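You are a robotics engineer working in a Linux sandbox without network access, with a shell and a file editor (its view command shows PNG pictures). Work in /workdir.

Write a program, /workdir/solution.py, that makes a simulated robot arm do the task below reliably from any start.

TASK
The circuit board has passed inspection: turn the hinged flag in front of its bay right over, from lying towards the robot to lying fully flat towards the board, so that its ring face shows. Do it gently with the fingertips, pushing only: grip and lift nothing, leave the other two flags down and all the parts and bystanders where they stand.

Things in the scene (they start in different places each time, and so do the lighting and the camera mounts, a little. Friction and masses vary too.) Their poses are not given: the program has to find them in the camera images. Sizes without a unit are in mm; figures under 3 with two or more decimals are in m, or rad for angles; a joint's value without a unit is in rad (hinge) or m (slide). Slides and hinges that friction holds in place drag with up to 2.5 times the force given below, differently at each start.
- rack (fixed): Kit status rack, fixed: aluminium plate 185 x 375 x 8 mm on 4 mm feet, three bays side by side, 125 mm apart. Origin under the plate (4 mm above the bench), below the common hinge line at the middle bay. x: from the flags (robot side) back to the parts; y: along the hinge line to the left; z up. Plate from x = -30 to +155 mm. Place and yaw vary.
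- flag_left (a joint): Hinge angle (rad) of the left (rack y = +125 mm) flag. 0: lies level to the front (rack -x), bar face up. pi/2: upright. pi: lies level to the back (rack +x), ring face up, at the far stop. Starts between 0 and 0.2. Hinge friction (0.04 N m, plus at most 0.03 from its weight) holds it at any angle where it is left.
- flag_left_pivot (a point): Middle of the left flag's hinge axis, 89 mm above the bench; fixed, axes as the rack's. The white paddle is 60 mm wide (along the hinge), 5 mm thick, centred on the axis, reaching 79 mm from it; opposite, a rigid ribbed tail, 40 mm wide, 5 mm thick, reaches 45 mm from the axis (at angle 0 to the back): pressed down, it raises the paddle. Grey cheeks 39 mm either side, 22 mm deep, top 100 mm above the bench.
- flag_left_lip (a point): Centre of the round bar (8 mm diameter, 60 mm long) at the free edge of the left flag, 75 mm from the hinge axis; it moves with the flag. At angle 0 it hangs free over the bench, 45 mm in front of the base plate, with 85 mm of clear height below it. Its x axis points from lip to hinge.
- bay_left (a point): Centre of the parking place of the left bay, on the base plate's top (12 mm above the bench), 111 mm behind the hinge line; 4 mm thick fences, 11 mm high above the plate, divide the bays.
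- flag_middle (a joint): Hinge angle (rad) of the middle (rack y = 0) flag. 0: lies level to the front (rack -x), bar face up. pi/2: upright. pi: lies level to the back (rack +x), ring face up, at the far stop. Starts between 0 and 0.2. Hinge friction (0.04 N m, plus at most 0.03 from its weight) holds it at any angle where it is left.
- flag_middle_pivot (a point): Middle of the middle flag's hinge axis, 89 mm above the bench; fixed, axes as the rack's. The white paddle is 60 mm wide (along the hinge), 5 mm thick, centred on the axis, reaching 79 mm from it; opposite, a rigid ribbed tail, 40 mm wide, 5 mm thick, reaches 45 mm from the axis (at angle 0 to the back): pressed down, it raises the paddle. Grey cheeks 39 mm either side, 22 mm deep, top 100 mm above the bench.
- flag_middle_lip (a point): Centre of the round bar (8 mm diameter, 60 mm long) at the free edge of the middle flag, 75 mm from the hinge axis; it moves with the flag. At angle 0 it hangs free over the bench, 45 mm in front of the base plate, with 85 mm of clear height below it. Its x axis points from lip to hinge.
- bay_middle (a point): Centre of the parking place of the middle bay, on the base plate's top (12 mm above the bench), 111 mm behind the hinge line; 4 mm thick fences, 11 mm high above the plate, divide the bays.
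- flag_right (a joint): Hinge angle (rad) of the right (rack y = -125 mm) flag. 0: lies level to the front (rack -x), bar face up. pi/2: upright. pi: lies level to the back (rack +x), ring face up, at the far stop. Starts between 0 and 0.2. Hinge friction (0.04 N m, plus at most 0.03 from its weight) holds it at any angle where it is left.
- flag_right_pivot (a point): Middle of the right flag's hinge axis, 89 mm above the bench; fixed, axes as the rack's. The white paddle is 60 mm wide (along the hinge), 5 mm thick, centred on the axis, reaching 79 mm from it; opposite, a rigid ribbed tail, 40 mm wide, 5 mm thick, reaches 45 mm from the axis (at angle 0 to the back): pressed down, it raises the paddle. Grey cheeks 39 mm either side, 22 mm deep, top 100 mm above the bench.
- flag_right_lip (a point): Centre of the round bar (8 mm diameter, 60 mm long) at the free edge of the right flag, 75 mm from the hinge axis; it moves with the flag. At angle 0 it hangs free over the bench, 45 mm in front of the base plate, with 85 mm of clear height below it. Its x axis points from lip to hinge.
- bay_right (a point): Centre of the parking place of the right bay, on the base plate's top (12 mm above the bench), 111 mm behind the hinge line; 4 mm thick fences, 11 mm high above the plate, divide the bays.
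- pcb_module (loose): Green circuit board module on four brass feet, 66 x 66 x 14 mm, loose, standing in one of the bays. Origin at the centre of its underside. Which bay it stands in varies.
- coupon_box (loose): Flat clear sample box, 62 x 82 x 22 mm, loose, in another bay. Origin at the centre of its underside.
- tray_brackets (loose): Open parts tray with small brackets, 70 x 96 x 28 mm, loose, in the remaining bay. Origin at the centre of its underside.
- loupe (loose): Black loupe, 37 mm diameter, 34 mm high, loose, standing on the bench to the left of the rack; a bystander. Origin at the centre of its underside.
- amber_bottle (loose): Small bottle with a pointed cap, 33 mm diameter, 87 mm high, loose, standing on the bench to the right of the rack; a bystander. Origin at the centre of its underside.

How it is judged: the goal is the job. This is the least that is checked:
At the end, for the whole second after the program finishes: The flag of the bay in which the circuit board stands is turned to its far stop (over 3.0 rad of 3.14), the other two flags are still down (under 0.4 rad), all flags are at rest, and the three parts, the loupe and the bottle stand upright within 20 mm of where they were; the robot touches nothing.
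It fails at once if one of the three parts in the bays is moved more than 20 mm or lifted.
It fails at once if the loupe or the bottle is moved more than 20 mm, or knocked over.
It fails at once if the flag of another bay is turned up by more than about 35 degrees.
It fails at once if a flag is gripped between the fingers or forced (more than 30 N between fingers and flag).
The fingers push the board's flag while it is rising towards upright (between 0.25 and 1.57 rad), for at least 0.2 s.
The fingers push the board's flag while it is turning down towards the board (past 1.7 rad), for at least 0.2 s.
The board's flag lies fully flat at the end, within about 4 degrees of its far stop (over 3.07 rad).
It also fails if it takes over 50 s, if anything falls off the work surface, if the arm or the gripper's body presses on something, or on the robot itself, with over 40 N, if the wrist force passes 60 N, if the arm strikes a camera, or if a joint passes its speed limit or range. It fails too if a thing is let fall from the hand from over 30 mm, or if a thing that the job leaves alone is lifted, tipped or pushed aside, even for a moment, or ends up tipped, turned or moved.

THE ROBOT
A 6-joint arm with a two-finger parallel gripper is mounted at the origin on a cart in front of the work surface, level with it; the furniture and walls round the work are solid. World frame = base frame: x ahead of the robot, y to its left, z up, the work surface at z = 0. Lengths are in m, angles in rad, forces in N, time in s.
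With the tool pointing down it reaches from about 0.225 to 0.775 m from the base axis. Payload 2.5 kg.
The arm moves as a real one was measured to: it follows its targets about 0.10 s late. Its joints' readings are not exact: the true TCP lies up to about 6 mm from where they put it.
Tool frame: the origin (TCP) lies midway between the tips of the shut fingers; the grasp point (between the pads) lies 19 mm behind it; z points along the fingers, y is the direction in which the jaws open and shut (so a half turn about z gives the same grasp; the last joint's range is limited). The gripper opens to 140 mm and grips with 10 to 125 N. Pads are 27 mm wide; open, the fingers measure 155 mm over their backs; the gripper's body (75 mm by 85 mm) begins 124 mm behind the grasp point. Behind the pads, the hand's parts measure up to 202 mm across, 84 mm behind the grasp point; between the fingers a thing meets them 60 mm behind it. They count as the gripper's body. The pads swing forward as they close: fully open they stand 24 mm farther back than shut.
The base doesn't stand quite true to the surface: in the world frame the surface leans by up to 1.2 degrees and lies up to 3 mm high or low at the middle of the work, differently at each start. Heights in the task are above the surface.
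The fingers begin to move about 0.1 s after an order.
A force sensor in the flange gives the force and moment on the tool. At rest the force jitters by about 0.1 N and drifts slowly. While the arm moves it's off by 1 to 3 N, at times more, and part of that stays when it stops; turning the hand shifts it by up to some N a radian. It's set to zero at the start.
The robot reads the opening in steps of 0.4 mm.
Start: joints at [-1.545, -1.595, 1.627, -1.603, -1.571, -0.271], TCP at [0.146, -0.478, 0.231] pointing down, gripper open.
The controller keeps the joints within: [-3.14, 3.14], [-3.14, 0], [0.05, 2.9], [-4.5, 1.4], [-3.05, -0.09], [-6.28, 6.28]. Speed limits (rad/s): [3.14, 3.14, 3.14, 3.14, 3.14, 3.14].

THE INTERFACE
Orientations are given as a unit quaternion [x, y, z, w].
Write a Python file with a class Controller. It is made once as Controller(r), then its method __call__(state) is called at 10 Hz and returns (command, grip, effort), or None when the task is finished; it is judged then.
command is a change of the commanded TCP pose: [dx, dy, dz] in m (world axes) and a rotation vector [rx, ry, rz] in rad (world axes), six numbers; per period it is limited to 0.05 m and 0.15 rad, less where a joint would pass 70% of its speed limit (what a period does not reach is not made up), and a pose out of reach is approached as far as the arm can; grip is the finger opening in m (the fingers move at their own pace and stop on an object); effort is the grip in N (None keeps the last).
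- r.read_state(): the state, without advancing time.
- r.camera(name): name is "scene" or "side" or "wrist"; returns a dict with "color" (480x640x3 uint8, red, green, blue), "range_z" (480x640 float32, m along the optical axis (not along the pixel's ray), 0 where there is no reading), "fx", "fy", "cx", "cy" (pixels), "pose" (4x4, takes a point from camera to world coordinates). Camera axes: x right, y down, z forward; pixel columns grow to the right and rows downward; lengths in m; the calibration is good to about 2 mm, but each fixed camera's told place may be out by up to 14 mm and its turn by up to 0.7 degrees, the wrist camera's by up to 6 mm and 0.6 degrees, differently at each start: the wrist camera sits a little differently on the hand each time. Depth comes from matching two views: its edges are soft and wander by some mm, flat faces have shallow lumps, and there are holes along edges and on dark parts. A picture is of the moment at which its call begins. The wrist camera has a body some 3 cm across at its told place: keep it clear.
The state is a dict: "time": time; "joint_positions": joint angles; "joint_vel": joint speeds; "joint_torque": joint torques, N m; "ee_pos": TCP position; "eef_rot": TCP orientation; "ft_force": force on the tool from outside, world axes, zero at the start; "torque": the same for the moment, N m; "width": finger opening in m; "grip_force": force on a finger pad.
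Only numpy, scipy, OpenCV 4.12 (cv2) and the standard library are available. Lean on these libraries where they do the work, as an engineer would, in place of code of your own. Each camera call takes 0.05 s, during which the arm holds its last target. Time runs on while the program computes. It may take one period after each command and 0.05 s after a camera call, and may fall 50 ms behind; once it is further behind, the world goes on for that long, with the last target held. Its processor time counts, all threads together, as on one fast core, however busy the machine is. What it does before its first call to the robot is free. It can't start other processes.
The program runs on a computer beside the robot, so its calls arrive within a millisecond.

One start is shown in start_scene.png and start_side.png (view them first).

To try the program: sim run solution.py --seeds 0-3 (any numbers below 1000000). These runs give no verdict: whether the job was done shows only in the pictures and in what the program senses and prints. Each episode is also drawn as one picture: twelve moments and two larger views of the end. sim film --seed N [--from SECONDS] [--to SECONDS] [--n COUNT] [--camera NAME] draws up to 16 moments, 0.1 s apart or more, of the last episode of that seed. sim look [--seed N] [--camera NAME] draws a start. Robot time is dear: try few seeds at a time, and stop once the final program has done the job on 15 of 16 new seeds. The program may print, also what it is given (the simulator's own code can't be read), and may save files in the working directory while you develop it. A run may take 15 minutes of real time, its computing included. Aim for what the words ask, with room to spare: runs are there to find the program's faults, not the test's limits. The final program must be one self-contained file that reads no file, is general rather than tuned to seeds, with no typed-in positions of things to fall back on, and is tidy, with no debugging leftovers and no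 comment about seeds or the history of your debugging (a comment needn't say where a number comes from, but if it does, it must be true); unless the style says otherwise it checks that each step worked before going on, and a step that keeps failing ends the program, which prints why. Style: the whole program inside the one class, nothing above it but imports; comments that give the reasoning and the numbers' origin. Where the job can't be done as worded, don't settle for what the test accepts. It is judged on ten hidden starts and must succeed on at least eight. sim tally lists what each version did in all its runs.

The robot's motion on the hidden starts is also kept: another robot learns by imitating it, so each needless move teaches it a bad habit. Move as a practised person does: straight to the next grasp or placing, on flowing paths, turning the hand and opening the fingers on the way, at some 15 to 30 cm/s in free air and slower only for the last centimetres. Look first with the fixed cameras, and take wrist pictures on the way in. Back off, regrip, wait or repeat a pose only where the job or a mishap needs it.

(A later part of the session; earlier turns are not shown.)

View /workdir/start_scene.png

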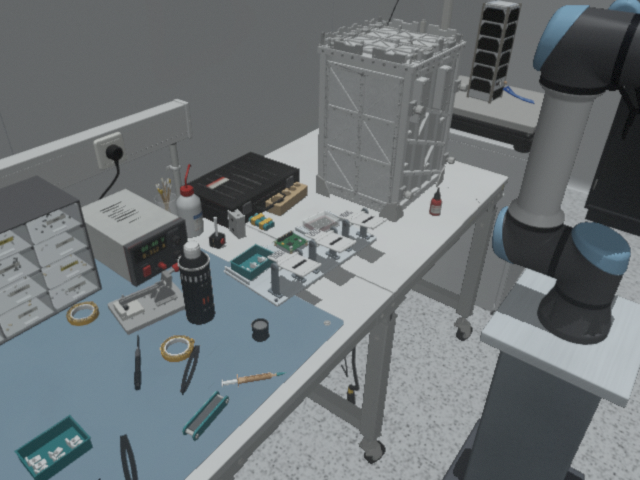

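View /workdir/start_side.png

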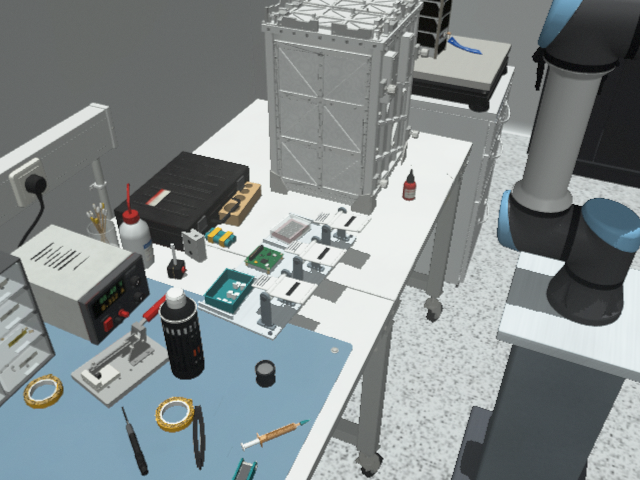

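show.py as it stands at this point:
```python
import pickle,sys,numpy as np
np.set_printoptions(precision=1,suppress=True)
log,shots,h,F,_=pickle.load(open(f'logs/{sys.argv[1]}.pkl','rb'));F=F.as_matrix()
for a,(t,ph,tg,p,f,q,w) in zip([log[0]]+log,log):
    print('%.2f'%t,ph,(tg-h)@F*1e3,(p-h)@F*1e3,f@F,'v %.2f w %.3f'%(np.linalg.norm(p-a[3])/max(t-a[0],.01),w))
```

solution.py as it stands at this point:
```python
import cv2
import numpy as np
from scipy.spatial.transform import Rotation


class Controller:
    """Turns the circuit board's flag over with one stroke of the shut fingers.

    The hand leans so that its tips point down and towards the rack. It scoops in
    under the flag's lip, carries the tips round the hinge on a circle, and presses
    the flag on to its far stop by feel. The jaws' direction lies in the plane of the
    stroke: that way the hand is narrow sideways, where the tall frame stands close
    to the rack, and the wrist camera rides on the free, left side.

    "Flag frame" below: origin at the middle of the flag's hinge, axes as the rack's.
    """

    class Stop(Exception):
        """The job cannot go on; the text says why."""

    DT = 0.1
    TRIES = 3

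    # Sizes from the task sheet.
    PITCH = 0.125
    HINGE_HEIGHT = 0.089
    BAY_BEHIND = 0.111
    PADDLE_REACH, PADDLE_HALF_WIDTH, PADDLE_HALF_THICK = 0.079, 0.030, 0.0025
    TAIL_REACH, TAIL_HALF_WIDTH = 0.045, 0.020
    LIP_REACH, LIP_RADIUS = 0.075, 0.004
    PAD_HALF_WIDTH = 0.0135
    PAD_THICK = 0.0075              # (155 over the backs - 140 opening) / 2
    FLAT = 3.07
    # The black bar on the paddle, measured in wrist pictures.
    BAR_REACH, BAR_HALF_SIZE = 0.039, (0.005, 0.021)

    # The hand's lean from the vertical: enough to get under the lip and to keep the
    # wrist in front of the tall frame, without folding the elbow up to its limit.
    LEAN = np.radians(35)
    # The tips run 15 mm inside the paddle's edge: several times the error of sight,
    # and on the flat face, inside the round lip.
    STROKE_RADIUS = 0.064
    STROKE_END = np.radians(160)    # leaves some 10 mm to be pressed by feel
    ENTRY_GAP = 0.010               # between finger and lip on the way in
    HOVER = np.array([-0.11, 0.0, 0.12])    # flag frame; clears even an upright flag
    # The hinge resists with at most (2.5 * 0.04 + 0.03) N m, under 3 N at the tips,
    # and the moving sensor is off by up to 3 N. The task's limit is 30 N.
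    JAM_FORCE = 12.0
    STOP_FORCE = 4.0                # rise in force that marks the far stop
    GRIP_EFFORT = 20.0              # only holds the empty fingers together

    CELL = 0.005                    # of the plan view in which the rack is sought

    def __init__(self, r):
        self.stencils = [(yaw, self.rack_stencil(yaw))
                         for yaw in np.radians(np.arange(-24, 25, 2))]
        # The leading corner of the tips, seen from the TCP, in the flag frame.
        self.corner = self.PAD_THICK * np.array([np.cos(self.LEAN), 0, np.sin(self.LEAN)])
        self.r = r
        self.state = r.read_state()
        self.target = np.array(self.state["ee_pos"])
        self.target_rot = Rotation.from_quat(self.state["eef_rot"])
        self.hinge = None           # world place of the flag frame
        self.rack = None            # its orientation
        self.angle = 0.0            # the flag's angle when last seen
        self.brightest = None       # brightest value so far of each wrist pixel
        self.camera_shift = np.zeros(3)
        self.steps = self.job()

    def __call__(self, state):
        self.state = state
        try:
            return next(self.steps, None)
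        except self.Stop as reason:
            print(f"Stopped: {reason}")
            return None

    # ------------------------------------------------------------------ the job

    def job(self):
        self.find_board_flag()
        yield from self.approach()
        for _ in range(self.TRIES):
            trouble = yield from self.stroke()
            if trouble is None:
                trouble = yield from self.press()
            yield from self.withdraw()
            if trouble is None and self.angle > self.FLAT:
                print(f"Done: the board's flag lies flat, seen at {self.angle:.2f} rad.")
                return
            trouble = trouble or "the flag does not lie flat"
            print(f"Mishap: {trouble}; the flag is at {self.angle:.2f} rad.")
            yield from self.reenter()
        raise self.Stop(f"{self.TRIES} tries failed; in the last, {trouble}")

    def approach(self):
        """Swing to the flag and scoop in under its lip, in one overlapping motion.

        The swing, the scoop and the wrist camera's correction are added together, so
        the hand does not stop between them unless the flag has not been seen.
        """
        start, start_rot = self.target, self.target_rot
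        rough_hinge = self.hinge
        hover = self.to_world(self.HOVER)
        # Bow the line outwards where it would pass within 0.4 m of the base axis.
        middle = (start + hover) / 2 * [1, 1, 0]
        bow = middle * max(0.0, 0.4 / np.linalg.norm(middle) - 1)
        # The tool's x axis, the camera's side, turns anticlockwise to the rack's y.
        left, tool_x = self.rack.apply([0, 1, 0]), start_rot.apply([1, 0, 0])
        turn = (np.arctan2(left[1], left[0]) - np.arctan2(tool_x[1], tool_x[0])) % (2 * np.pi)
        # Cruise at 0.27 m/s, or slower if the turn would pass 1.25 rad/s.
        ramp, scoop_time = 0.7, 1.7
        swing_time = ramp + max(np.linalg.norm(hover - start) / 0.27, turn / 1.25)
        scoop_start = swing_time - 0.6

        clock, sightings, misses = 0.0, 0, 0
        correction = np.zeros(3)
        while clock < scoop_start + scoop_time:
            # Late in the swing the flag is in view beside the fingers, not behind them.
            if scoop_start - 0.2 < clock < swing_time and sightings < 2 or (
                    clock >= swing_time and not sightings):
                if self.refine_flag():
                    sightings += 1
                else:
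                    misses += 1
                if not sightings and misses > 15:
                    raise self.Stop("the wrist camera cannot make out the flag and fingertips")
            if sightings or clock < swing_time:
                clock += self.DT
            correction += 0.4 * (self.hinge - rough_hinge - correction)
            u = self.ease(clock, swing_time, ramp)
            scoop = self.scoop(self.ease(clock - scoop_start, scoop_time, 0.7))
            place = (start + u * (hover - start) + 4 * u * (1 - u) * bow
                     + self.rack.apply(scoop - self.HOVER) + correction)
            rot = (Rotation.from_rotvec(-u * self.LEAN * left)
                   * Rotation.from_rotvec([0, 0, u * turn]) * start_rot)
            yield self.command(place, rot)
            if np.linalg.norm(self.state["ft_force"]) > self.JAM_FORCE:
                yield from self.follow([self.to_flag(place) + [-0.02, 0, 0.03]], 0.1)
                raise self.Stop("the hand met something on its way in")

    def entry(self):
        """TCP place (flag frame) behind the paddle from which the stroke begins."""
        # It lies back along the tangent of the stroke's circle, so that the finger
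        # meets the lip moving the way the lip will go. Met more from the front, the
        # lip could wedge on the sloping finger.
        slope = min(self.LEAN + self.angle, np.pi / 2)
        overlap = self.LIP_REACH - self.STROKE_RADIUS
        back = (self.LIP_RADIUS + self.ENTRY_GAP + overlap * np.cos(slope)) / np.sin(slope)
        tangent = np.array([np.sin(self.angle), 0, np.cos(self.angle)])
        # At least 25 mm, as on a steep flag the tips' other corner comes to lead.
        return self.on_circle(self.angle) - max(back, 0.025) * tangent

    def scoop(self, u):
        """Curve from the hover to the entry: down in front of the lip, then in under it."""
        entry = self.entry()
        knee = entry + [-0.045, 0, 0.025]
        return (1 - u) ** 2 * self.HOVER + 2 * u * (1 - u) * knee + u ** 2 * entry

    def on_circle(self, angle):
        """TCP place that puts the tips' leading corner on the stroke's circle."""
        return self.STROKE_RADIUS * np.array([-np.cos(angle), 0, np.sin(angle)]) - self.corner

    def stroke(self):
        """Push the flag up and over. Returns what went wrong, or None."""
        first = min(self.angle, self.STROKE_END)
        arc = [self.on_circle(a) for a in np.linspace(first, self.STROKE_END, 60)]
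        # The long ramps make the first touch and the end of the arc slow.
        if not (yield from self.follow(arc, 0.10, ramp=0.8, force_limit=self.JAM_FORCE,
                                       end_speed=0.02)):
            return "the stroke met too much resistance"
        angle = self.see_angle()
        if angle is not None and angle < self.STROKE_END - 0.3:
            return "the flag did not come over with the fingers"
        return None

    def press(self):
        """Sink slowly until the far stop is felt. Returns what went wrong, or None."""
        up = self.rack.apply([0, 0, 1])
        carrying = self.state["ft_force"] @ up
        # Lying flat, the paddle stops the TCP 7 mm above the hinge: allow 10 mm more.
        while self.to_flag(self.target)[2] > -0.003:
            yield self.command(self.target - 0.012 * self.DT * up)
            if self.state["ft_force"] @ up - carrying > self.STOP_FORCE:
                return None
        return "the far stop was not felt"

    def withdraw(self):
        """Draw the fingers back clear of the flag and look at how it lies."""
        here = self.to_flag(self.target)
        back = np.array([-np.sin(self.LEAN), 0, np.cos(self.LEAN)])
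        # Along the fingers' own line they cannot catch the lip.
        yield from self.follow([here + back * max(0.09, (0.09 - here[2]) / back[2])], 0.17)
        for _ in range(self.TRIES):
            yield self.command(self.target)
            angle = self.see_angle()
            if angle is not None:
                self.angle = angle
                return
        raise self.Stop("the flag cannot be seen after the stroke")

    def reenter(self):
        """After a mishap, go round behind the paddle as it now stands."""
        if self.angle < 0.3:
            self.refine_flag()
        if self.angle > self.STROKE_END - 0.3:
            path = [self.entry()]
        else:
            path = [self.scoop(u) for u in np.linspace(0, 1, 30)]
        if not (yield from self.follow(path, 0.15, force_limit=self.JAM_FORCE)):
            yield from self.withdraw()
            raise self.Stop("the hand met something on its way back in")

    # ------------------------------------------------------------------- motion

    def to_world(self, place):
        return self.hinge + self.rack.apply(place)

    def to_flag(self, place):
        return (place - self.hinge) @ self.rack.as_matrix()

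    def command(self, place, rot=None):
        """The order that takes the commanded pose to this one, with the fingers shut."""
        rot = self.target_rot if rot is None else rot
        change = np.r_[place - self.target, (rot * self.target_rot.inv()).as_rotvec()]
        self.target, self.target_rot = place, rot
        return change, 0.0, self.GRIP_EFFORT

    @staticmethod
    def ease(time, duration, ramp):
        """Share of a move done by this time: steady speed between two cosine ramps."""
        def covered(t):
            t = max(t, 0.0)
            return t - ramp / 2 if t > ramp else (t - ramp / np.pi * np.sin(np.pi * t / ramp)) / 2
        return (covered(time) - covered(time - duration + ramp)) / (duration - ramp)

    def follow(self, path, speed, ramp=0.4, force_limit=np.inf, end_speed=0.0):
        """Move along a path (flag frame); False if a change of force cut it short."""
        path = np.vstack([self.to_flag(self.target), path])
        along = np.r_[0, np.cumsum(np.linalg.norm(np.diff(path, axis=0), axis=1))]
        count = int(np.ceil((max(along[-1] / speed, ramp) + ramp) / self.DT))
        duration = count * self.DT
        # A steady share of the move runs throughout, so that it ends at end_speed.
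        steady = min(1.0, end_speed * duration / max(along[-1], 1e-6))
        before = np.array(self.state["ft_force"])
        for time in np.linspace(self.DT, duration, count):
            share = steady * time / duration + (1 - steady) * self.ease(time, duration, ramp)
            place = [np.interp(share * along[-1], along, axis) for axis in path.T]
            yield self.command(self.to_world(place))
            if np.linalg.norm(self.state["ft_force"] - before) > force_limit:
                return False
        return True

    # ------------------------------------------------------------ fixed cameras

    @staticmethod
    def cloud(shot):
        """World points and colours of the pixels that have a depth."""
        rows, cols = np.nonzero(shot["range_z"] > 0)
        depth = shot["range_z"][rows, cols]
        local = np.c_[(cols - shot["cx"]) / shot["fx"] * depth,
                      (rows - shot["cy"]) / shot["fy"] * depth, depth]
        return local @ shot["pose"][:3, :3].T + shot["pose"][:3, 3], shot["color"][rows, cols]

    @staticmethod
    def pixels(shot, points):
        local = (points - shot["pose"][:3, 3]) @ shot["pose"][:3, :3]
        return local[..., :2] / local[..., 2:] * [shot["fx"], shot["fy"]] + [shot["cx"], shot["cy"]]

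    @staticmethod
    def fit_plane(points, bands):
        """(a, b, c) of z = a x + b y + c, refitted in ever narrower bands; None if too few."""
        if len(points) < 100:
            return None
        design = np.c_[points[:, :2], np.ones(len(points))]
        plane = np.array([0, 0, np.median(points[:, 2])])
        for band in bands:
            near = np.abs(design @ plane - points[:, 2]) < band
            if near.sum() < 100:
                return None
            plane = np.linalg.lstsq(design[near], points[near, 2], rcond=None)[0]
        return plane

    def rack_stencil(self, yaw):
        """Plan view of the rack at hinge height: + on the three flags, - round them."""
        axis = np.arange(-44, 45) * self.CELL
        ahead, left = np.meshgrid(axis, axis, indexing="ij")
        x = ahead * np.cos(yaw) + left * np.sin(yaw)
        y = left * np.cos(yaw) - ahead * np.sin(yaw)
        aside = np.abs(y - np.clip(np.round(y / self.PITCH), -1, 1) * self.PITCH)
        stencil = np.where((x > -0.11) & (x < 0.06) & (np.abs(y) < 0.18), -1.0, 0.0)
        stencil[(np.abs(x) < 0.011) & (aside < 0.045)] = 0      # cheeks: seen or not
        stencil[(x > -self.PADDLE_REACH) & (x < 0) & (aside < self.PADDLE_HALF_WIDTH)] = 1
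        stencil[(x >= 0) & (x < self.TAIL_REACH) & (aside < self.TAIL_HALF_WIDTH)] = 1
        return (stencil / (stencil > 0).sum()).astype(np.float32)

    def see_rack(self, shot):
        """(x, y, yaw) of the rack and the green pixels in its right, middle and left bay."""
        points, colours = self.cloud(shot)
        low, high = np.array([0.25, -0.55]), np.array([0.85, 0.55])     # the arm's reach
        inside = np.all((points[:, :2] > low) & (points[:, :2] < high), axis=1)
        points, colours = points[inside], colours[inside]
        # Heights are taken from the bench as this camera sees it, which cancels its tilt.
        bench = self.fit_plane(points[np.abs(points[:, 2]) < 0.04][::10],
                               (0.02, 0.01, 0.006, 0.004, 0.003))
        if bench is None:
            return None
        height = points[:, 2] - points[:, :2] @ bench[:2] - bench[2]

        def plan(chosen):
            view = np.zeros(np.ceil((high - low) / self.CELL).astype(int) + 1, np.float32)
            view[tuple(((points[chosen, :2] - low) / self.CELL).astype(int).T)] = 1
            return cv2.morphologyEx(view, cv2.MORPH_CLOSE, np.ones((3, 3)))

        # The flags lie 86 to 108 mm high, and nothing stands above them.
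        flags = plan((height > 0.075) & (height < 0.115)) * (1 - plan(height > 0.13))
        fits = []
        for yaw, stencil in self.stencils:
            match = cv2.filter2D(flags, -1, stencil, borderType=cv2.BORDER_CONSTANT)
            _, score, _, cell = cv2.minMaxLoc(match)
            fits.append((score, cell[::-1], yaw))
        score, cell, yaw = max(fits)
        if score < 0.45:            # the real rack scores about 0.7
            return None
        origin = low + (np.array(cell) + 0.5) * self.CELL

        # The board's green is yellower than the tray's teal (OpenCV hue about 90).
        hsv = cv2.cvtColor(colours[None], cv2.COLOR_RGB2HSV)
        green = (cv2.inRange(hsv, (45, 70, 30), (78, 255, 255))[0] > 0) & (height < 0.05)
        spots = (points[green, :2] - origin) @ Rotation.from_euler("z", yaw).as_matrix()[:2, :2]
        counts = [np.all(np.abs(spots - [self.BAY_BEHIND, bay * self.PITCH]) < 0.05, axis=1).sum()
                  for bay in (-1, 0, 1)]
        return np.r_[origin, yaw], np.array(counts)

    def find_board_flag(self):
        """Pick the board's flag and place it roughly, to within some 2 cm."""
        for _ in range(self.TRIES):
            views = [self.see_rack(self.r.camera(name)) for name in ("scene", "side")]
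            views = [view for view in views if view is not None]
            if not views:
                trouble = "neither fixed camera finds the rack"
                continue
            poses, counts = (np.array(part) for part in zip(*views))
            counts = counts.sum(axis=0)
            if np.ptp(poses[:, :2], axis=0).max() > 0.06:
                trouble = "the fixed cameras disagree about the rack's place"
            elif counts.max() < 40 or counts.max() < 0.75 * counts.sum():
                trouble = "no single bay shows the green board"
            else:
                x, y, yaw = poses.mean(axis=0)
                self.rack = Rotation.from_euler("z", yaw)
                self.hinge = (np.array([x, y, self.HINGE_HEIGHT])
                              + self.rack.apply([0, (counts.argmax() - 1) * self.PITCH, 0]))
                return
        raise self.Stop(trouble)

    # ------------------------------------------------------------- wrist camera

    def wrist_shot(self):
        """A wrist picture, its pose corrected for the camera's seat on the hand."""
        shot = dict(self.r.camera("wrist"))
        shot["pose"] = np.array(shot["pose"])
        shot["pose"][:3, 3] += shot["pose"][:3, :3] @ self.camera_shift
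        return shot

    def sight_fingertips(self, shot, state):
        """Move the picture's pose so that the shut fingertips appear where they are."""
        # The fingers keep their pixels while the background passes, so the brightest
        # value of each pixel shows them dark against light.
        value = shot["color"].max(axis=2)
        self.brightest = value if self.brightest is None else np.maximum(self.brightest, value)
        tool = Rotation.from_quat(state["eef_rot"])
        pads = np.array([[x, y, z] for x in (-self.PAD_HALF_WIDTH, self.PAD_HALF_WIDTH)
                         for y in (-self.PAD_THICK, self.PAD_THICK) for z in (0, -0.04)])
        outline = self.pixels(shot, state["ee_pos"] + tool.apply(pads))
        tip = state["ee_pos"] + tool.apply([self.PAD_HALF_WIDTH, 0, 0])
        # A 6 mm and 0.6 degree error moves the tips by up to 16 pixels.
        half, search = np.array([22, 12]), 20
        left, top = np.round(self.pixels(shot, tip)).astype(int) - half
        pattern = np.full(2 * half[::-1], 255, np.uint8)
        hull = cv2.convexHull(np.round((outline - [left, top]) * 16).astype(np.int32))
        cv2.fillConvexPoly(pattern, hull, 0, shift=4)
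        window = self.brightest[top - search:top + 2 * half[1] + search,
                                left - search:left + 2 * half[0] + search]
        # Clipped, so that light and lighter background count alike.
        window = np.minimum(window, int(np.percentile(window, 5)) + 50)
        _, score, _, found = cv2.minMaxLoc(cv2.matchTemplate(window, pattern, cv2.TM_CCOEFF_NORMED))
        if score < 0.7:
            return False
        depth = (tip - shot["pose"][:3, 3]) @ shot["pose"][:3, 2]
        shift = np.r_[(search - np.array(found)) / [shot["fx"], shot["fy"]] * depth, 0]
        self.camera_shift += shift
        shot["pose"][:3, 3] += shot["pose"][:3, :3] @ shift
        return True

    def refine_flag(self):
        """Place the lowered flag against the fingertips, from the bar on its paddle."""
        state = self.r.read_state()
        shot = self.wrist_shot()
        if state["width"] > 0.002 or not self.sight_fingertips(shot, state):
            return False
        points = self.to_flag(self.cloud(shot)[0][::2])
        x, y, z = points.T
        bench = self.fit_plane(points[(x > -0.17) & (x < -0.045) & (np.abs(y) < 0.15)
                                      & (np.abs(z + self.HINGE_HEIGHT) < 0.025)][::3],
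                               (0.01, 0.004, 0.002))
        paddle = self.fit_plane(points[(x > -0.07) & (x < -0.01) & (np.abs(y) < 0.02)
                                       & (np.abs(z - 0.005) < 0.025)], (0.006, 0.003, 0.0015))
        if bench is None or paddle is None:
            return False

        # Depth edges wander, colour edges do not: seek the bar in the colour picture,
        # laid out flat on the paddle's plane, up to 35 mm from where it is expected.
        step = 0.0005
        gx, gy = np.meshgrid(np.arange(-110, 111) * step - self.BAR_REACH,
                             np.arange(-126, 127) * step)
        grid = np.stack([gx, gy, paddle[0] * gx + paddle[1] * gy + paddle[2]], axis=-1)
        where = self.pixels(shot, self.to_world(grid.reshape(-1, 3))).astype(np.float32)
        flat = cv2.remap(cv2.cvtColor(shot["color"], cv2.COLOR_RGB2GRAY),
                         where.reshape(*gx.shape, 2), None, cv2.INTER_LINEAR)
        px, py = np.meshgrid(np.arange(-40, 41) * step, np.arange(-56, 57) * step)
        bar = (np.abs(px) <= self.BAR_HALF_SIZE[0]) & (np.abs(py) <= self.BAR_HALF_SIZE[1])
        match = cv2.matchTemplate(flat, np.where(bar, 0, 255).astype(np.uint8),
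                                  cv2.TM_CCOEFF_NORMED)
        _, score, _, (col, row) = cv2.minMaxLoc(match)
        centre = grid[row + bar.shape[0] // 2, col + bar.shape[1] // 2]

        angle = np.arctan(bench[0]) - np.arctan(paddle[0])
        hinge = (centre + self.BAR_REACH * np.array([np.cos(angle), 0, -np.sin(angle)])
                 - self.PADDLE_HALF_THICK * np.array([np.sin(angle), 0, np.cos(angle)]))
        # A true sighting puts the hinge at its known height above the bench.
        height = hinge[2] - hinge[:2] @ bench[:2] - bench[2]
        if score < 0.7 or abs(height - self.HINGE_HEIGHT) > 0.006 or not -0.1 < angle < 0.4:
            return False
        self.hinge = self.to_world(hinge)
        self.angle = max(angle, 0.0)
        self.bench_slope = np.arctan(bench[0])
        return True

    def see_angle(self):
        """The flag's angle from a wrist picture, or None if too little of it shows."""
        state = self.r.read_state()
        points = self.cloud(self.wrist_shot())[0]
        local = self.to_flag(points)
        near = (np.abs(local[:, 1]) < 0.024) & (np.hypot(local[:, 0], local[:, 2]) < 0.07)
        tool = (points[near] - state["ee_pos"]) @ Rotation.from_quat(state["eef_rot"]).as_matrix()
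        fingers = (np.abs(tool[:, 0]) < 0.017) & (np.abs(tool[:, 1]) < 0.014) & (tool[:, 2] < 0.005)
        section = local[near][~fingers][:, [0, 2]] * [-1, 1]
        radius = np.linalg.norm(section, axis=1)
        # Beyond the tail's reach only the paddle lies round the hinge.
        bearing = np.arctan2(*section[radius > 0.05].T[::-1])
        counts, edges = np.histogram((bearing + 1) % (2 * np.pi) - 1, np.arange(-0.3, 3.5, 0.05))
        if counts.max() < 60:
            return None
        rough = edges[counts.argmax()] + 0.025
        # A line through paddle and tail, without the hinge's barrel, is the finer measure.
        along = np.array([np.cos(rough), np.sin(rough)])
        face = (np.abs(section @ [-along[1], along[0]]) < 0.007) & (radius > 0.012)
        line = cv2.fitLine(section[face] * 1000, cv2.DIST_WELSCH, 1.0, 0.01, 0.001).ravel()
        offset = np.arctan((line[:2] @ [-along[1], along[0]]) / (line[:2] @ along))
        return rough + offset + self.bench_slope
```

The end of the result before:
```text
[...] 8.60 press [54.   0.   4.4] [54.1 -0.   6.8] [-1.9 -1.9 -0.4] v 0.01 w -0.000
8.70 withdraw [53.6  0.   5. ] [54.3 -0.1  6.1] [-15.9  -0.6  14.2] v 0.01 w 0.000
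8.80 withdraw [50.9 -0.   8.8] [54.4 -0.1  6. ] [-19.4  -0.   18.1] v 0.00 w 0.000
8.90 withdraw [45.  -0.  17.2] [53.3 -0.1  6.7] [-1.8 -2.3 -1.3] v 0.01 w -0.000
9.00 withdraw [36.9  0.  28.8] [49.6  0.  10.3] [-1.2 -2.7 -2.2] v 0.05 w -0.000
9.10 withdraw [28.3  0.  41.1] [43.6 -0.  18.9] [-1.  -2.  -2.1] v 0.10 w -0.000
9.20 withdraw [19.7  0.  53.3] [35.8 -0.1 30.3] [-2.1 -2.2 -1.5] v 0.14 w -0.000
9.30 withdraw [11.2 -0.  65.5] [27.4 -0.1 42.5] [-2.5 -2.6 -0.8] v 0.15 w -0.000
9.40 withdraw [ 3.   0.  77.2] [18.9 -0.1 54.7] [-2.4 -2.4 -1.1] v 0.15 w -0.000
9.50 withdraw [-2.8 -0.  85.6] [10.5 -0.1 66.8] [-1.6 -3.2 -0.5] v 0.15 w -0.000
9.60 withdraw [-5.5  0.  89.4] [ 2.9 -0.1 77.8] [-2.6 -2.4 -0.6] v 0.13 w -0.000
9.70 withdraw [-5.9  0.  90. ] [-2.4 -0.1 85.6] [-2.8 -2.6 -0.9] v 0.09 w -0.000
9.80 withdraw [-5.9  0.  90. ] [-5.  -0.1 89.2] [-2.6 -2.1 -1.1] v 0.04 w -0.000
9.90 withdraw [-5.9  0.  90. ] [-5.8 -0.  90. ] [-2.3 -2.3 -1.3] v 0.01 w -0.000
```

```bash
cd /workdir; sim film --seed 3 --from 3.6 --to 9.6 --n 16 --camera wrist
```

View /workdir/pics/film_12_3.png

```text
picture: /workdir/pics/part_0_3.png
```

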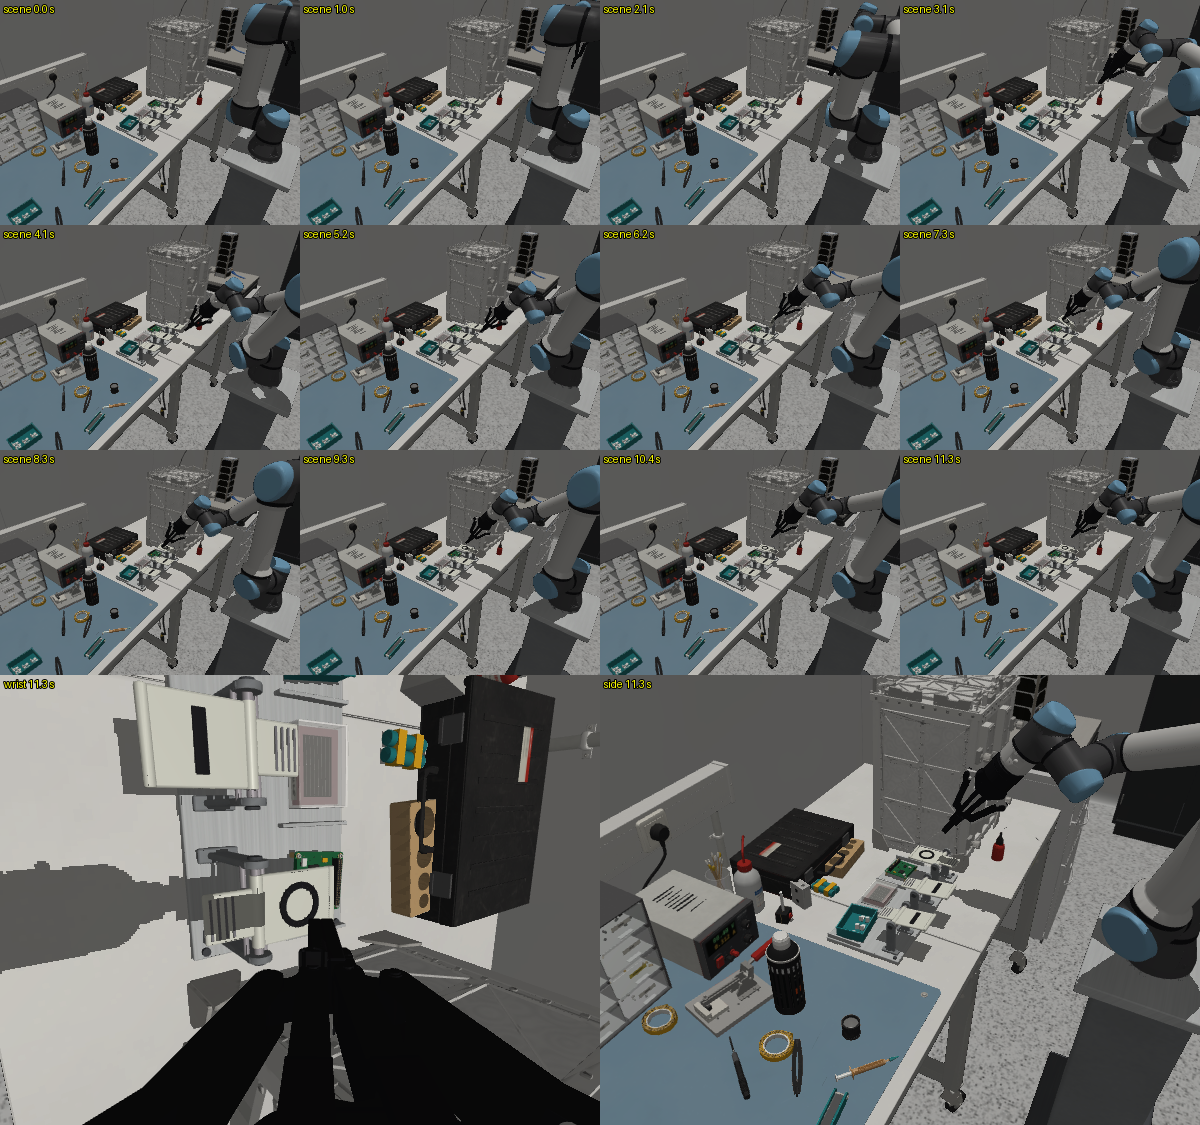

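View /workdir/pics/part_0_3.png

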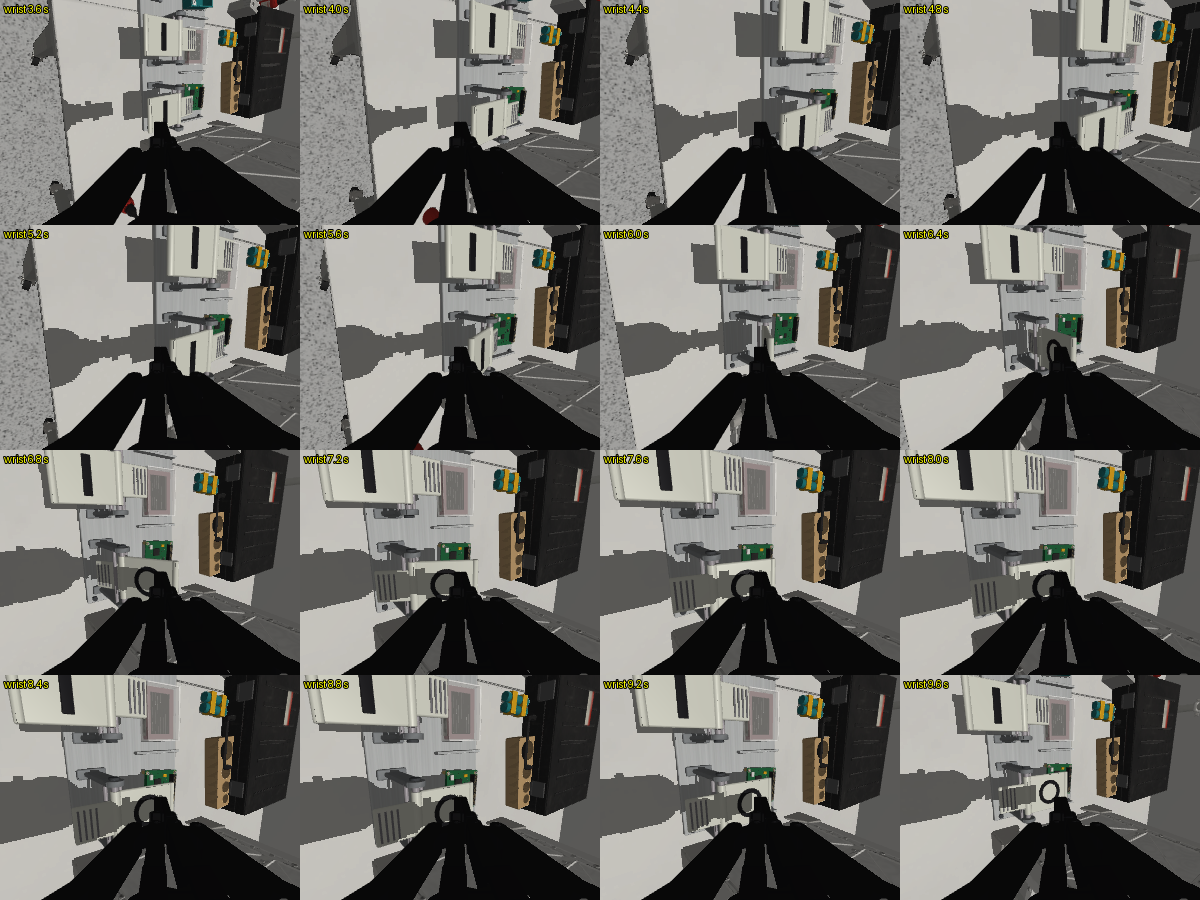

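```bash
cd /workdir; cat > ed.py <<'E'
s=open('solution.py').read()
def rep(a,b):
    global s
    assert s.count(a)==1,a
    s=s.replace(a,b)
def between(a,b,new):
    global s
    i=s.index(a);j=s.index(b,i);s=s[:i]+new+s[j:]
rep("import cv2\n","from collections import deque\n\nimport cv2\n")
rep("""    JAM_FORCE = 12.0
    STOP_FORCE = 4.0                # rise in force that marks the far stop
""","""    JAM_FORCE = 10.0
    STOP_FORCE = 3.5                # change of force that marks the far stop
    # The far stop was measured at about 10 N/mm, and the hand runs on for some 0.25 s
    # after touching it: this speed keeps the touch under about 10 N.
    CREEP = 0.003
    CREEP_FROM = 0.002              # above the place where the stop is expected
""")
rep("""        self.angle = 0.0            # the flag's angle when last seen
""","""        self.bench_slope = 0.0      # how the bench rises along the rack's x
        self.angle = 0.0            # the flag's angle when last seen
        self.forces = deque(maxlen=6)
""")
rep("""        self.state = state
        try:""","""        self.state = state
        self.forces.append(np.array(state["ft_force"]))
        try:""")
between("        for _ in range(self.TRIES):\n            trouble = yield","    def entry(",'''        for attempt in range(self.TRIES):
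            if attempt:
                yield from self.reenter()
            trouble = yield from self.stroke()
            if trouble is None:
                trouble = yield from self.press()
            yield from self.withdraw()
            if self.angle > self.FLAT:
                print(f"Done: the board's flag lies flat, seen at {self.angle:.2f} rad.")
                return
            trouble = trouble or "the flag does not lie flat"
            print(f"Mishap: {trouble}; the flag is at {self.angle:.2f} rad.")
        raise self.Stop(f"{self.TRIES} tries failed; in the last, {trouble}")

    def approach(self):
        """Swing to the flag and scoop in under its lip, in one overlapping motion.

        The swing, the scoop and the wrist camera's correction are added together, so
        the hand does not stop between them unless the flag has not been seen.
        """
        start, start_rot = self.target, self.target_rot
        rough_hinge = self.hinge
        hover = self.to_world(self.HOVER)
        # Bow the line outwards where it would pass within 0.4 m of the base axis.
        middle = (start + hover) / 2 * [1, 1, 0]
        bow = middle * max(0.0, 0.4 / np.linalg.norm(middle) - 1)
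        # The tool's x axis, the camera's side, turns anticlockwise to the rack's y.
        left, tool_x = self.rack.apply([0, 1, 0]), start_rot.apply([1, 0, 0])
        turn = (np.arctan2(left[1], left[0]) - np.arctan2(tool_x[1], tool_x[0])) % (2 * np.pi)
        # Cruise at 0.27 m/s, or slower if the turn would pass 1.25 rad/s.
        ramp, scoop_time = 0.7, 1.7
        swing_time = ramp + max(np.linalg.norm(hover - start) / 0.27, turn / 1.25)
        scoop_start = swing_time - 0.6

        clock, seen, misses = 0.0, False, 0
        correction = np.zeros(3)
        while clock < scoop_start + scoop_time - self.DT:
            # As the swing slows, the flag is in view beside the fingers, not behind them.
            if not seen and clock > swing_time - 0.5:
                seen = self.refine_flag()
                misses += not seen
                if misses > 15:
                    raise self.Stop("the wrist camera cannot make out the flag and fingertips")
            if seen or clock < swing_time - 0.2:
                clock += self.DT
            correction += 0.4 * (self.hinge - rough_hinge - correction)
            u = self.ease(clock, swing_time, ramp)
            scoop = self.scoop(self.ease(clock - scoop_start, scoop_time, 0.7))
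            place = (start + u * (hover - start) + 4 * u * (1 - u) * bow
                     + self.rack.apply(scoop - self.HOVER) + correction)
            rot = (Rotation.from_rotvec(-u * self.LEAN * left)
                   * Rotation.from_rotvec([0, 0, u * turn]) * start_rot)
            yield self.command(place, rot)
            if self.felt(self.JAM_FORCE):
                yield from self.follow([self.to_flag(self.state["ee_pos"]) + 0.04 * self.back], 0.1)
                raise self.Stop("the hand met something on its way in")

''')
rep("""        self.r = r
""","""        # The direction from the tips up the fingers.
        self.back = np.array([-np.sin(self.LEAN), 0, np.cos(self.LEAN)])
        self.r = r
""")
between("        # The long ramps","    def reenter",'''        # The long ramps make the first touch and the end of the arc slow.
        if not (yield from self.follow(arc, 0.11, ramp=0.8, guarded=True, end_speed=0.02)):
            return "the stroke met too much resistance"
        return None

    def press(self):
        """Lay the flag on its far stop. Returns what went wrong, or None."""
        here = self.to_flag(self.r.read_state()["ee_pos"])
        angle = self.see_angle()
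        if angle is None or angle < self.STROKE_END - 0.3:
            return "the flag was not seen to come over with the fingers"
        # By now the tips' lower corner pushes. The stop's height follows from the hinge's,
        # and also from the angle still to go; the higher of the two is the safe one.
        lever = here[0] - self.corner[0]
        stop = max(self.PADDLE_HALF_THICK + self.corner[2], here[2] - lever * np.tan(np.pi - angle))
        up = self.rack.apply([0, 0, 1])
        # Slow from the stroke's last speed to a creep; give up 8 mm past the stop.
        while (to_go := self.to_flag(self.target)[2] - stop) > -0.008:
            step = np.clip(0.6 * (to_go - self.CREEP_FROM), self.CREEP * self.DT, 0.025 * self.DT)
            yield self.command(self.target - step * up)
            if self.felt(self.STOP_FORCE):
                yield self.command(self.state["ee_pos"] + 0.001 * up)   # unload at once
                return None
        return "the far stop was not felt"

    def withdraw(self):
        """Draw the fingers back clear of the flag and look at how it lies."""
        here = self.to_flag(self.target)
        # Along the fingers' own line they cannot catch the lip.
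        distance = max(0.05, (0.09 - here[2]) / self.back[2])
        yield from self.follow([here + distance * self.back], 0.18)
        for _ in range(self.TRIES):
            yield self.command(self.target)
            angle = self.see_angle()
            if angle is not None:
                self.angle = angle
                return
        raise self.Stop("the flag cannot be seen after the stroke")

''')
between("        if self.angle < 0.3:","            yield from self.withdraw()\n            raise",'''        if self.angle > self.STROKE_END - 0.3:
            path = [self.on_circle(self.STROKE_END - 0.3)]
            self.angle = self.STROKE_END - 0.3
        else:
            path = [self.scoop(u) for u in np.linspace(0, 1, 30)]
        if not (yield from self.follow(path, 0.15, guarded=True)):
''')
rep("force_limit=np.inf, end","guarded=False, end")
rep("False if a change of force cut it short","False if, guarded, it met resistance")
rep("""        before = np.array(self.state["ft_force"])
""","")
rep("""if np.linalg.norm(self.state["ft_force"] - before) > force_limit:""","if guarded and self.felt(self.JAM_FORCE):")
rep("""    @staticmethod
    def ease(""",'''    def felt(self, force):
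        """Whether the force changed by this much in half a second; its slow drift cancels."""
        return np.linalg.norm(self.forces[-1] - self.forces[0]) > force

    @staticmethod
    def ease(''')
between("    def cloud(shot):","        depth = shot",'''    def cloud(shot, stride=1):
        """World points and colours of the pixels that have a depth."""
        rows, cols = stride * np.array(np.nonzero(shot["range_z"][::stride, ::stride] > 0))
''')
rep("self.cloud(shot)[0][::2]","self.cloud(shot, 2)[0]")
rep("""        points = self.cloud(self.wrist_shot())[0]""","""        points = self.cloud(self.wrist_shot(), 2)[0]""")
rep("counts.max() < 60","counts.max() < 20")
open('solution.py','w').write(s)
E
python3 ed.py; cat solution.py dev_tail.py > dev.py; sim run dev.py --seeds 0-2;  python3 show.py $(basename $(ls -t logs/*|head -1) .pkl) | tail -n 85
```

```text
seed 0: ran (11.5 s, 0.45 s of it while the program computed)
  peaks (forces smoothed over 0.04 s; joint_speed as a share of its limit): {'wrist_N': 8.57, 'joint_speed': 0.35}
  printed:
    refine 3.25 True [ 0.5 10.5 -3.9] 0.2 [-1.1 -3.9  0. ]
    angle 2.8728541685295164
    press end [54.3  0.   7.2] [ -7.1 -16.    0.7]
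    angle 3.133075198241514
    Done: the board's flag lies flat, seen at 3.13 rad.
    log 0.5675_0.1050 yaw -7.0 elbow 2.52108
seed 1: ran (12.4 s, 0.45 s of it while the program computed)
  peaks (forces smoothed over 0.04 s; joint_speed as a share of its limit): {'wrist_N': 6.86, 'joint_speed': 0.3}
  printed:
    refine 3.85 True [-11.6  10.3  -6.2] 0.105 [ 4.5 -2.8  0. ]
    angle 2.8664548727906096
    press end [54.3  0.   6.5] [-9.   9.2  0.3]
    angle 3.1438944900823453
    Done: the board's flag lies flat, seen at 3.14 rad.
    log 0.5619_0.3093 yaw 6.0 elbow 2.357412
seed 2: ran (11.67 s, 0.42 s of it while the program computed)
  peaks (forces smoothed over 0.04 s; joint_speed as a share of its limit): {'wrist_N': 4.73, 'joint_speed': 0.35}
  printed:
    refine 3.32 True [-13.1   3.2  -8.7] 0.083 [-1.1 -3.9  0. ]
    angle 2.9275195345847984
    press end [54.2  0.   9. ] [-3.3  2.2 -0.1]
    angle 3.137661187280237
    Done: the board's flag lies flat, seen at 3.14 rad.
    log 0.5675_0.1150 yaw -5.0 elbow 2.5809
seed 0 drawn, picture: /workdir/pics/film_15_0.png
seed 1 drawn, picture: /workdir/pics/film_15_1.png
seed 2 drawn, picture: /workdir/pics/film_15_2.png
3 run
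2.55  [-187.7 -365.6  135.9] [-209.7 -411.6  137.2] [0.7 7.7 0.6] v 0.27 w 0.000
2.65  [-177.  -340.9  135.1] [-197.7 -387.5  136.5] [0.8 8.  2.3] v 0.27 w 0.000
2.75  [-166.9 -316.   134.4] [-186.3 -363.1  135.7] [-0.1  7.8  2.7] v 0.27 w 0.000
2.85  [-157.5 -290.8  133.7] [-175.6 -338.5  135. ] [0.1 8.2 1.3] v 0.27 w 0.000
2.95  [-148.7 -265.3  133. ] [-165.6 -313.5  134.3] [-2.4  8.4  1.4] v 0.27 w 0.000
3.05  [-140.7 -239.5  132.3] [-156.3 -288.3  133.6] [-1.8  7.9  0.1] v 0.27 w 0.000
3.15  [-133.3 -213.4  131.5] [-147.6 -262.8  132.8] [-1.6  9.5  1.5] v 0.27 w 0.000
3.25  [-126.6 -187.1  130.8] [-139.6 -237.   132.1] [-1.7 10.7 -0.4] v 0.27 w 0.000
3.35  [-120.5 -160.4  130.1] [-132.3 -210.9  131.5] [-4.3  9.1 -0.1] v 0.27 w 0.000
3.45  [-115.1 -133.5  129.4] [-125.7 -184.5  130.7] [-3.6 10.5  1. ] v 0.27 w 0.000
3.55  [-110.5 -106.3  128.7] [-119.7 -157.9  130. ] [-4.4 10.8 -0.9] v 0.27 w 0.000
3.65  [-106.5  -79.4  128. ] [-114.4 -130.9  129.3] [-4.6 10.5 -2. ] v 0.27 w 0.000
3.75  [-103.6  -55.2  126.7] [-109.8 -103.8  128.6] [-3.4 10.5 -1. ] v 0.27 w 0.000
3.85  [-106.   -31.1  120.7] [-106.   -77.5  127.7] [-5. 11. -2.] v 0.27 w 0.000
4.00  [-107.7  -14.9  111.3] [-104.1  -50.1  125.2] [-6.   9.4 -1.4] v 0.18 w 0.000
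4.10  [-109.1   -5.7   97.9] [-105.7  -30.3  119.2] [-6.9 10.9 -1.3] v 0.21 w 0.000
4.20  [-110.    -1.8   80.7] [-107.5  -14.9  109.3] [-7.1 10.5 -1. ] v 0.18 w 0.000
4.30  [-109.9   -0.9   61.6] [-108.9   -5.9   95.4] [-6.2 10.9 -1.2] v 0.17 w 0.000
4.40  [-108.6   -0.5   42.6] [-109.6   -2.    78.3] [-7.1 11.1 -0.1] v 0.18 w 0.000
4.50  [-106.1   -0.3   25.5] [-109.3   -0.8   59.4] [-6.8 11.  -0.6] v 0.19 w 0.000
4.60  [-102.5   -0.2   10.5] [-108.    -0.4   40.9] [-6.4 10.1 -0.9] v 0.19 w 0.000
4.70  [-97.7  -0.1  -2.5] [-105.4   -0.2   24.1] [-6.7  9.6 -2.4] v 0.17 w 0.000
4.80  [-92.   -0.1 -13.2] [-101.7   -0.1    9.3] [-7.  10.6 -1.3] v 0.15 w 0.000
4.90  [-86.   -0.  -21.1] [-96.8  -0.1  -3.3] [-7.4 10.8 -1.7] v 0.14 w 0.000
5.00  [-80.7  -0.  -26.3] [-91.3  -0.1 -13.7] [-7.9 10.  -1.4] v 0.12 w 0.000
5.10  [-76.7  -0.  -29.3] [-85.6  -0.1 -21.4] [-6.9 11.  -2. ] v 0.10 w 0.000
5.20  [-74.4  -0.  -30.8] [-80.5  -0.1 -26.4] [-7.2 10.7 -1.8] v 0.07 w 0.000
5.30  [-73.5  -0.  -31.3] [-76.7  -0.1 -29.3] [-7.3 10.2 -1.7] v 0.05 w 0.000
5.40 stroke [-73.2  -0.  -29.2] [-74.5  -0.1 -30.7] [-7.2 10.2 -1.7] v 0.03 w 0.000
5.50 stroke [-72.9  -0.  -26.5] [-73.7  -0.1 -30.8] [-7.3 10.1 -1.9] v 0.01 w 0.000
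5.60 stroke [-72.5  -0.  -22.7] [-73.3  -0.  -28.9] [-7.5 10.9 -2.3] v 0.02 w 0.000
5.70 stroke [-72.   -0.  -17.5] [-72.9  -0.  -26. ] [-7.3 10.3 -2.6] v 0.03 w 0.000
5.80 stroke [-71.2  -0.  -10.8] [-72.5  -0.  -22. ] [-6.8 10.4 -2.7] v 0.04 w 0.000
5.90 stroke [-70.3  -0.   -2.7] [-71.9  -0.  -16.7] [-7.4 11.  -2.7] v 0.05 w 0.000
6.00 stroke [-69.2   0.    6.6] [-71.1  -0.   -9.8] [-8.2  9.8 -3.2] v 0.07 w -0.000
6.10 stroke [-66.8  -0.   16.1] [-70.3  -0.   -1.8] [-7.5 10.9 -3.8] v 0.08 w -0.000
6.20 stroke [-62.9   0.   25.3] [-68.9   0.    7.4] [-7.8 11.3 -3.3] v 0.09 w -0.000
6.30 stroke [-57.6  -0.   33.8] [-66.2   0.   16.8] [-7.3 10.5 -4. ] v 0.10 w -0.000
6.40 stroke [-51.   -0.   41.3] [-62.1   0.1  25.9] [-7.5 11.3 -3. ] v 0.10 w -0.000
6.50 stroke [-43.4  -0.   47.7] [-56.7   0.1  34.3] [-7.4 10.1 -3.8] v 0.10 w -0.000
6.60 stroke [-34.8  -0.   52.9] [-50.1   0.1  41.7] [-7.9 10.9 -3.7] v 0.10 w -0.000
6.70 stroke [-25.6   0.   56.7] [-42.4   0.1  48. ] [-10.1   9.7  -1.5] v 0.10 w -0.000
6.80 stroke [-15.9   0.   58.9] [-33.7   0.1  53.1] [-9.1 11.1 -2.8] v 0.10 w -0.000
6.90 stroke [-5.9  0.  59.7] [-24.5   0.1  56.7] [-8.9 10.5 -1.7] v 0.10 w -0.000
7.00 stroke [ 4.  -0.  58.9] [-14.7   0.1  58.9] [-8.9 10.5 -0.9] v 0.10 w -0.000
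7.10 stroke [13.7  0.  56.5] [-4.8  0.1 59.6] [-9.  11.  -0.4] v 0.10 w -0.000
7.20 stroke [23.   0.  52.7] [ 5.1  0.1 58.6] [-8.9 10.7 -0.9] v 0.10 w -0.000
7.30 stroke [31.4  0.  47.5] [14.8  0.1 56.2] [-8.3  9.9 -0.9] v 0.10 w -0.000
7.40 stroke [38.5  0.  41.6] [23.9  0.1 52.2] [-7.8 10.3 -0.3] v 0.10 w 0.000
7.50 stroke [44.   0.  35.5] [32.1  0.1 47.1] [-7.5 10.5  0.5] v 0.10 w 0.000
7.60 stroke [47.9 -0.  29.9] [39.   0.1 41.1] [-7.1 10.8 -0.6] v 0.09 w 0.000
7.70 stroke [50.5 -0.  25.4] [44.3  0.  35.2] [-7.  10.3 -0.2] v 0.08 w 0.000
7.80 stroke [52.2 -0.  22. ] [48.1  0.  29.8] [-7.4 10.6  0.4] v 0.07 w -0.000
7.90 stroke [53.2 -0.  19.5] [50.6  0.  25.3] [-7.5 10.7 -0.6] v 0.05 w -0.000
8.00 stroke [54.  -0.  17.6] [52.2  0.  22. ] [-7.8 10.9 -0.5] v 0.04 w -0.000
8.10 press [54.  -0.  15.1] [53.2  0.  19.4] [-8.4 10.7 -0.4] v 0.03 w 0.000
8.25 press [54.  -0.  12.6] [54.   0.  17.1] [-8.  10.7 -0.6] v 0.02 w 0.000
8.35 press [54.  -0.  10.3] [54.2  0.  15.1] [-6.5 10.4 -0.2] v 0.02 w -0.000
8.45 press [54.  -0.   9.4] [54.2  0.  12.7] [-5.9 10.6 -0.7] v 0.02 w -0.000
8.55 press [54. -0.  9.] [54.1 -0.  10.7] [-6.2 10.8 -0.4] v 0.02 w -0.000
8.65 press [54.  -0.   8.7] [54.2 -0.   9.7] [-6.2 10.6 -0.6] v 0.01 w -0.000
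8.75 press [54.  -0.   8.4] [54.2 -0.   9.3] [-6.  10.5 -0.3] v 0.00 w -0.000
8.85 press [54.  -0.   8.1] [54.2 -0.   9. ] [-6.  10.6 -0.4] v 0.00 w -0.000
8.95 press [54.  -0.   7.8] [54.2 -0.   8.7] [-6.2 10.6 -0.4] v 0.00 w -0.000
9.05 press [54.  -0.   7.5] [54.2 -0.   8.4] [-5.9 10.5 -0.5] v 0.00 w -0.000
9.15 press [54.  -0.   7.2] [54.2 -0.   8.1] [-5.8 10.4 -0.2] v 0.00 w -0.000
9.25 press [54.  -0.   6.9] [54.2 -0.   7.8] [-5.7 10.6 -0.3] v 0.00 w -0.000
9.35 press [54.  -0.   6.6] [54.2 -0.   7.5] [-6.1 10.5 -0.4] v 0.00 w -0.000
9.45 press [54.  -0.   6.3] [54.2 -0.   7.2] [-6.  10.4 -0.3] v 0.00 w -0.000
9.55 press [54. -0.  6.] [54.2 -0.   6.9] [-5.8 10.7 -0.4] v 0.00 w -0.000
9.65 press [54.  -0.   5.7] [54.2 -0.   6.6] [-5.8 10.4 -0.3] v 0.00 w -0.000
9.75 press [54.  -0.   5.4] [54.3  0.   6.5] [-7.6 10.3  2.4] v 0.00 w -0.000
9.85 press [54.3  0.   7.4] [54.3  0.   6.4] [-10.3   9.9   4.6] v 0.00 w -0.000
9.95 withdraw [53.8  0.   8.1] [54.3  0.   6.5] [-8.  10.1  0.3] v 0.00 w -0.000
10.05 withdraw [50.8  0.  12.4] [54.1  0.   7.4] [-6.6 10.6 -1.2] v 0.01 w -0.000
10.15 withdraw [44.2  0.  21.8] [53.  -0.   8.9] [-6.2 10.4 -1.8] v 0.02 w -0.000
10.25 withdraw [35.   0.  34.9] [49.4 -0.1 13.9] [-6.1 10.4 -2.5] v 0.06 w -0.000
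10.35 withdraw [25.4  0.  48.7] [42.7 -0.  23.6] [-6.   9.9 -2.3] v 0.12 w -0.000
10.45 withdraw [15.7  0.  62.5] [33.9  0.  36.5] [-6.4 10.6 -1.2] v 0.16 w -0.000
10.55 withdraw [ 6.6  0.  75.5] [24.4  0.1 50.2] [-6.6  9.6 -2.8] v 0.17 w -0.000
10.65 withdraw [-0.  0. 85.] [14.9  0.1 63.9] [-6.4 10.4 -2.6] v 0.17 w -0.000
10.75 withdraw [-3.1  0.  89.3] [ 6.4  0.1 76.3] [-6.9 10.8 -2.5] v 0.15 w -0.000
10.85 withdraw [-3.6  0.  90. ] [ 0.4  0.2 85. ] [-7.4 11.3 -1.3] v 0.11 w -0.000
10.95 withdraw [-3.6  0.  90. ] [-2.6  0.1 89.1] [-6.8 10.8 -1.7] v 0.05 w -0.000
11.05 withdraw [-3.6  0.  90. ] [-3.4  0.1 90. ] [-6.6 10.8 -2.2] v 0.01 w -0.000
```

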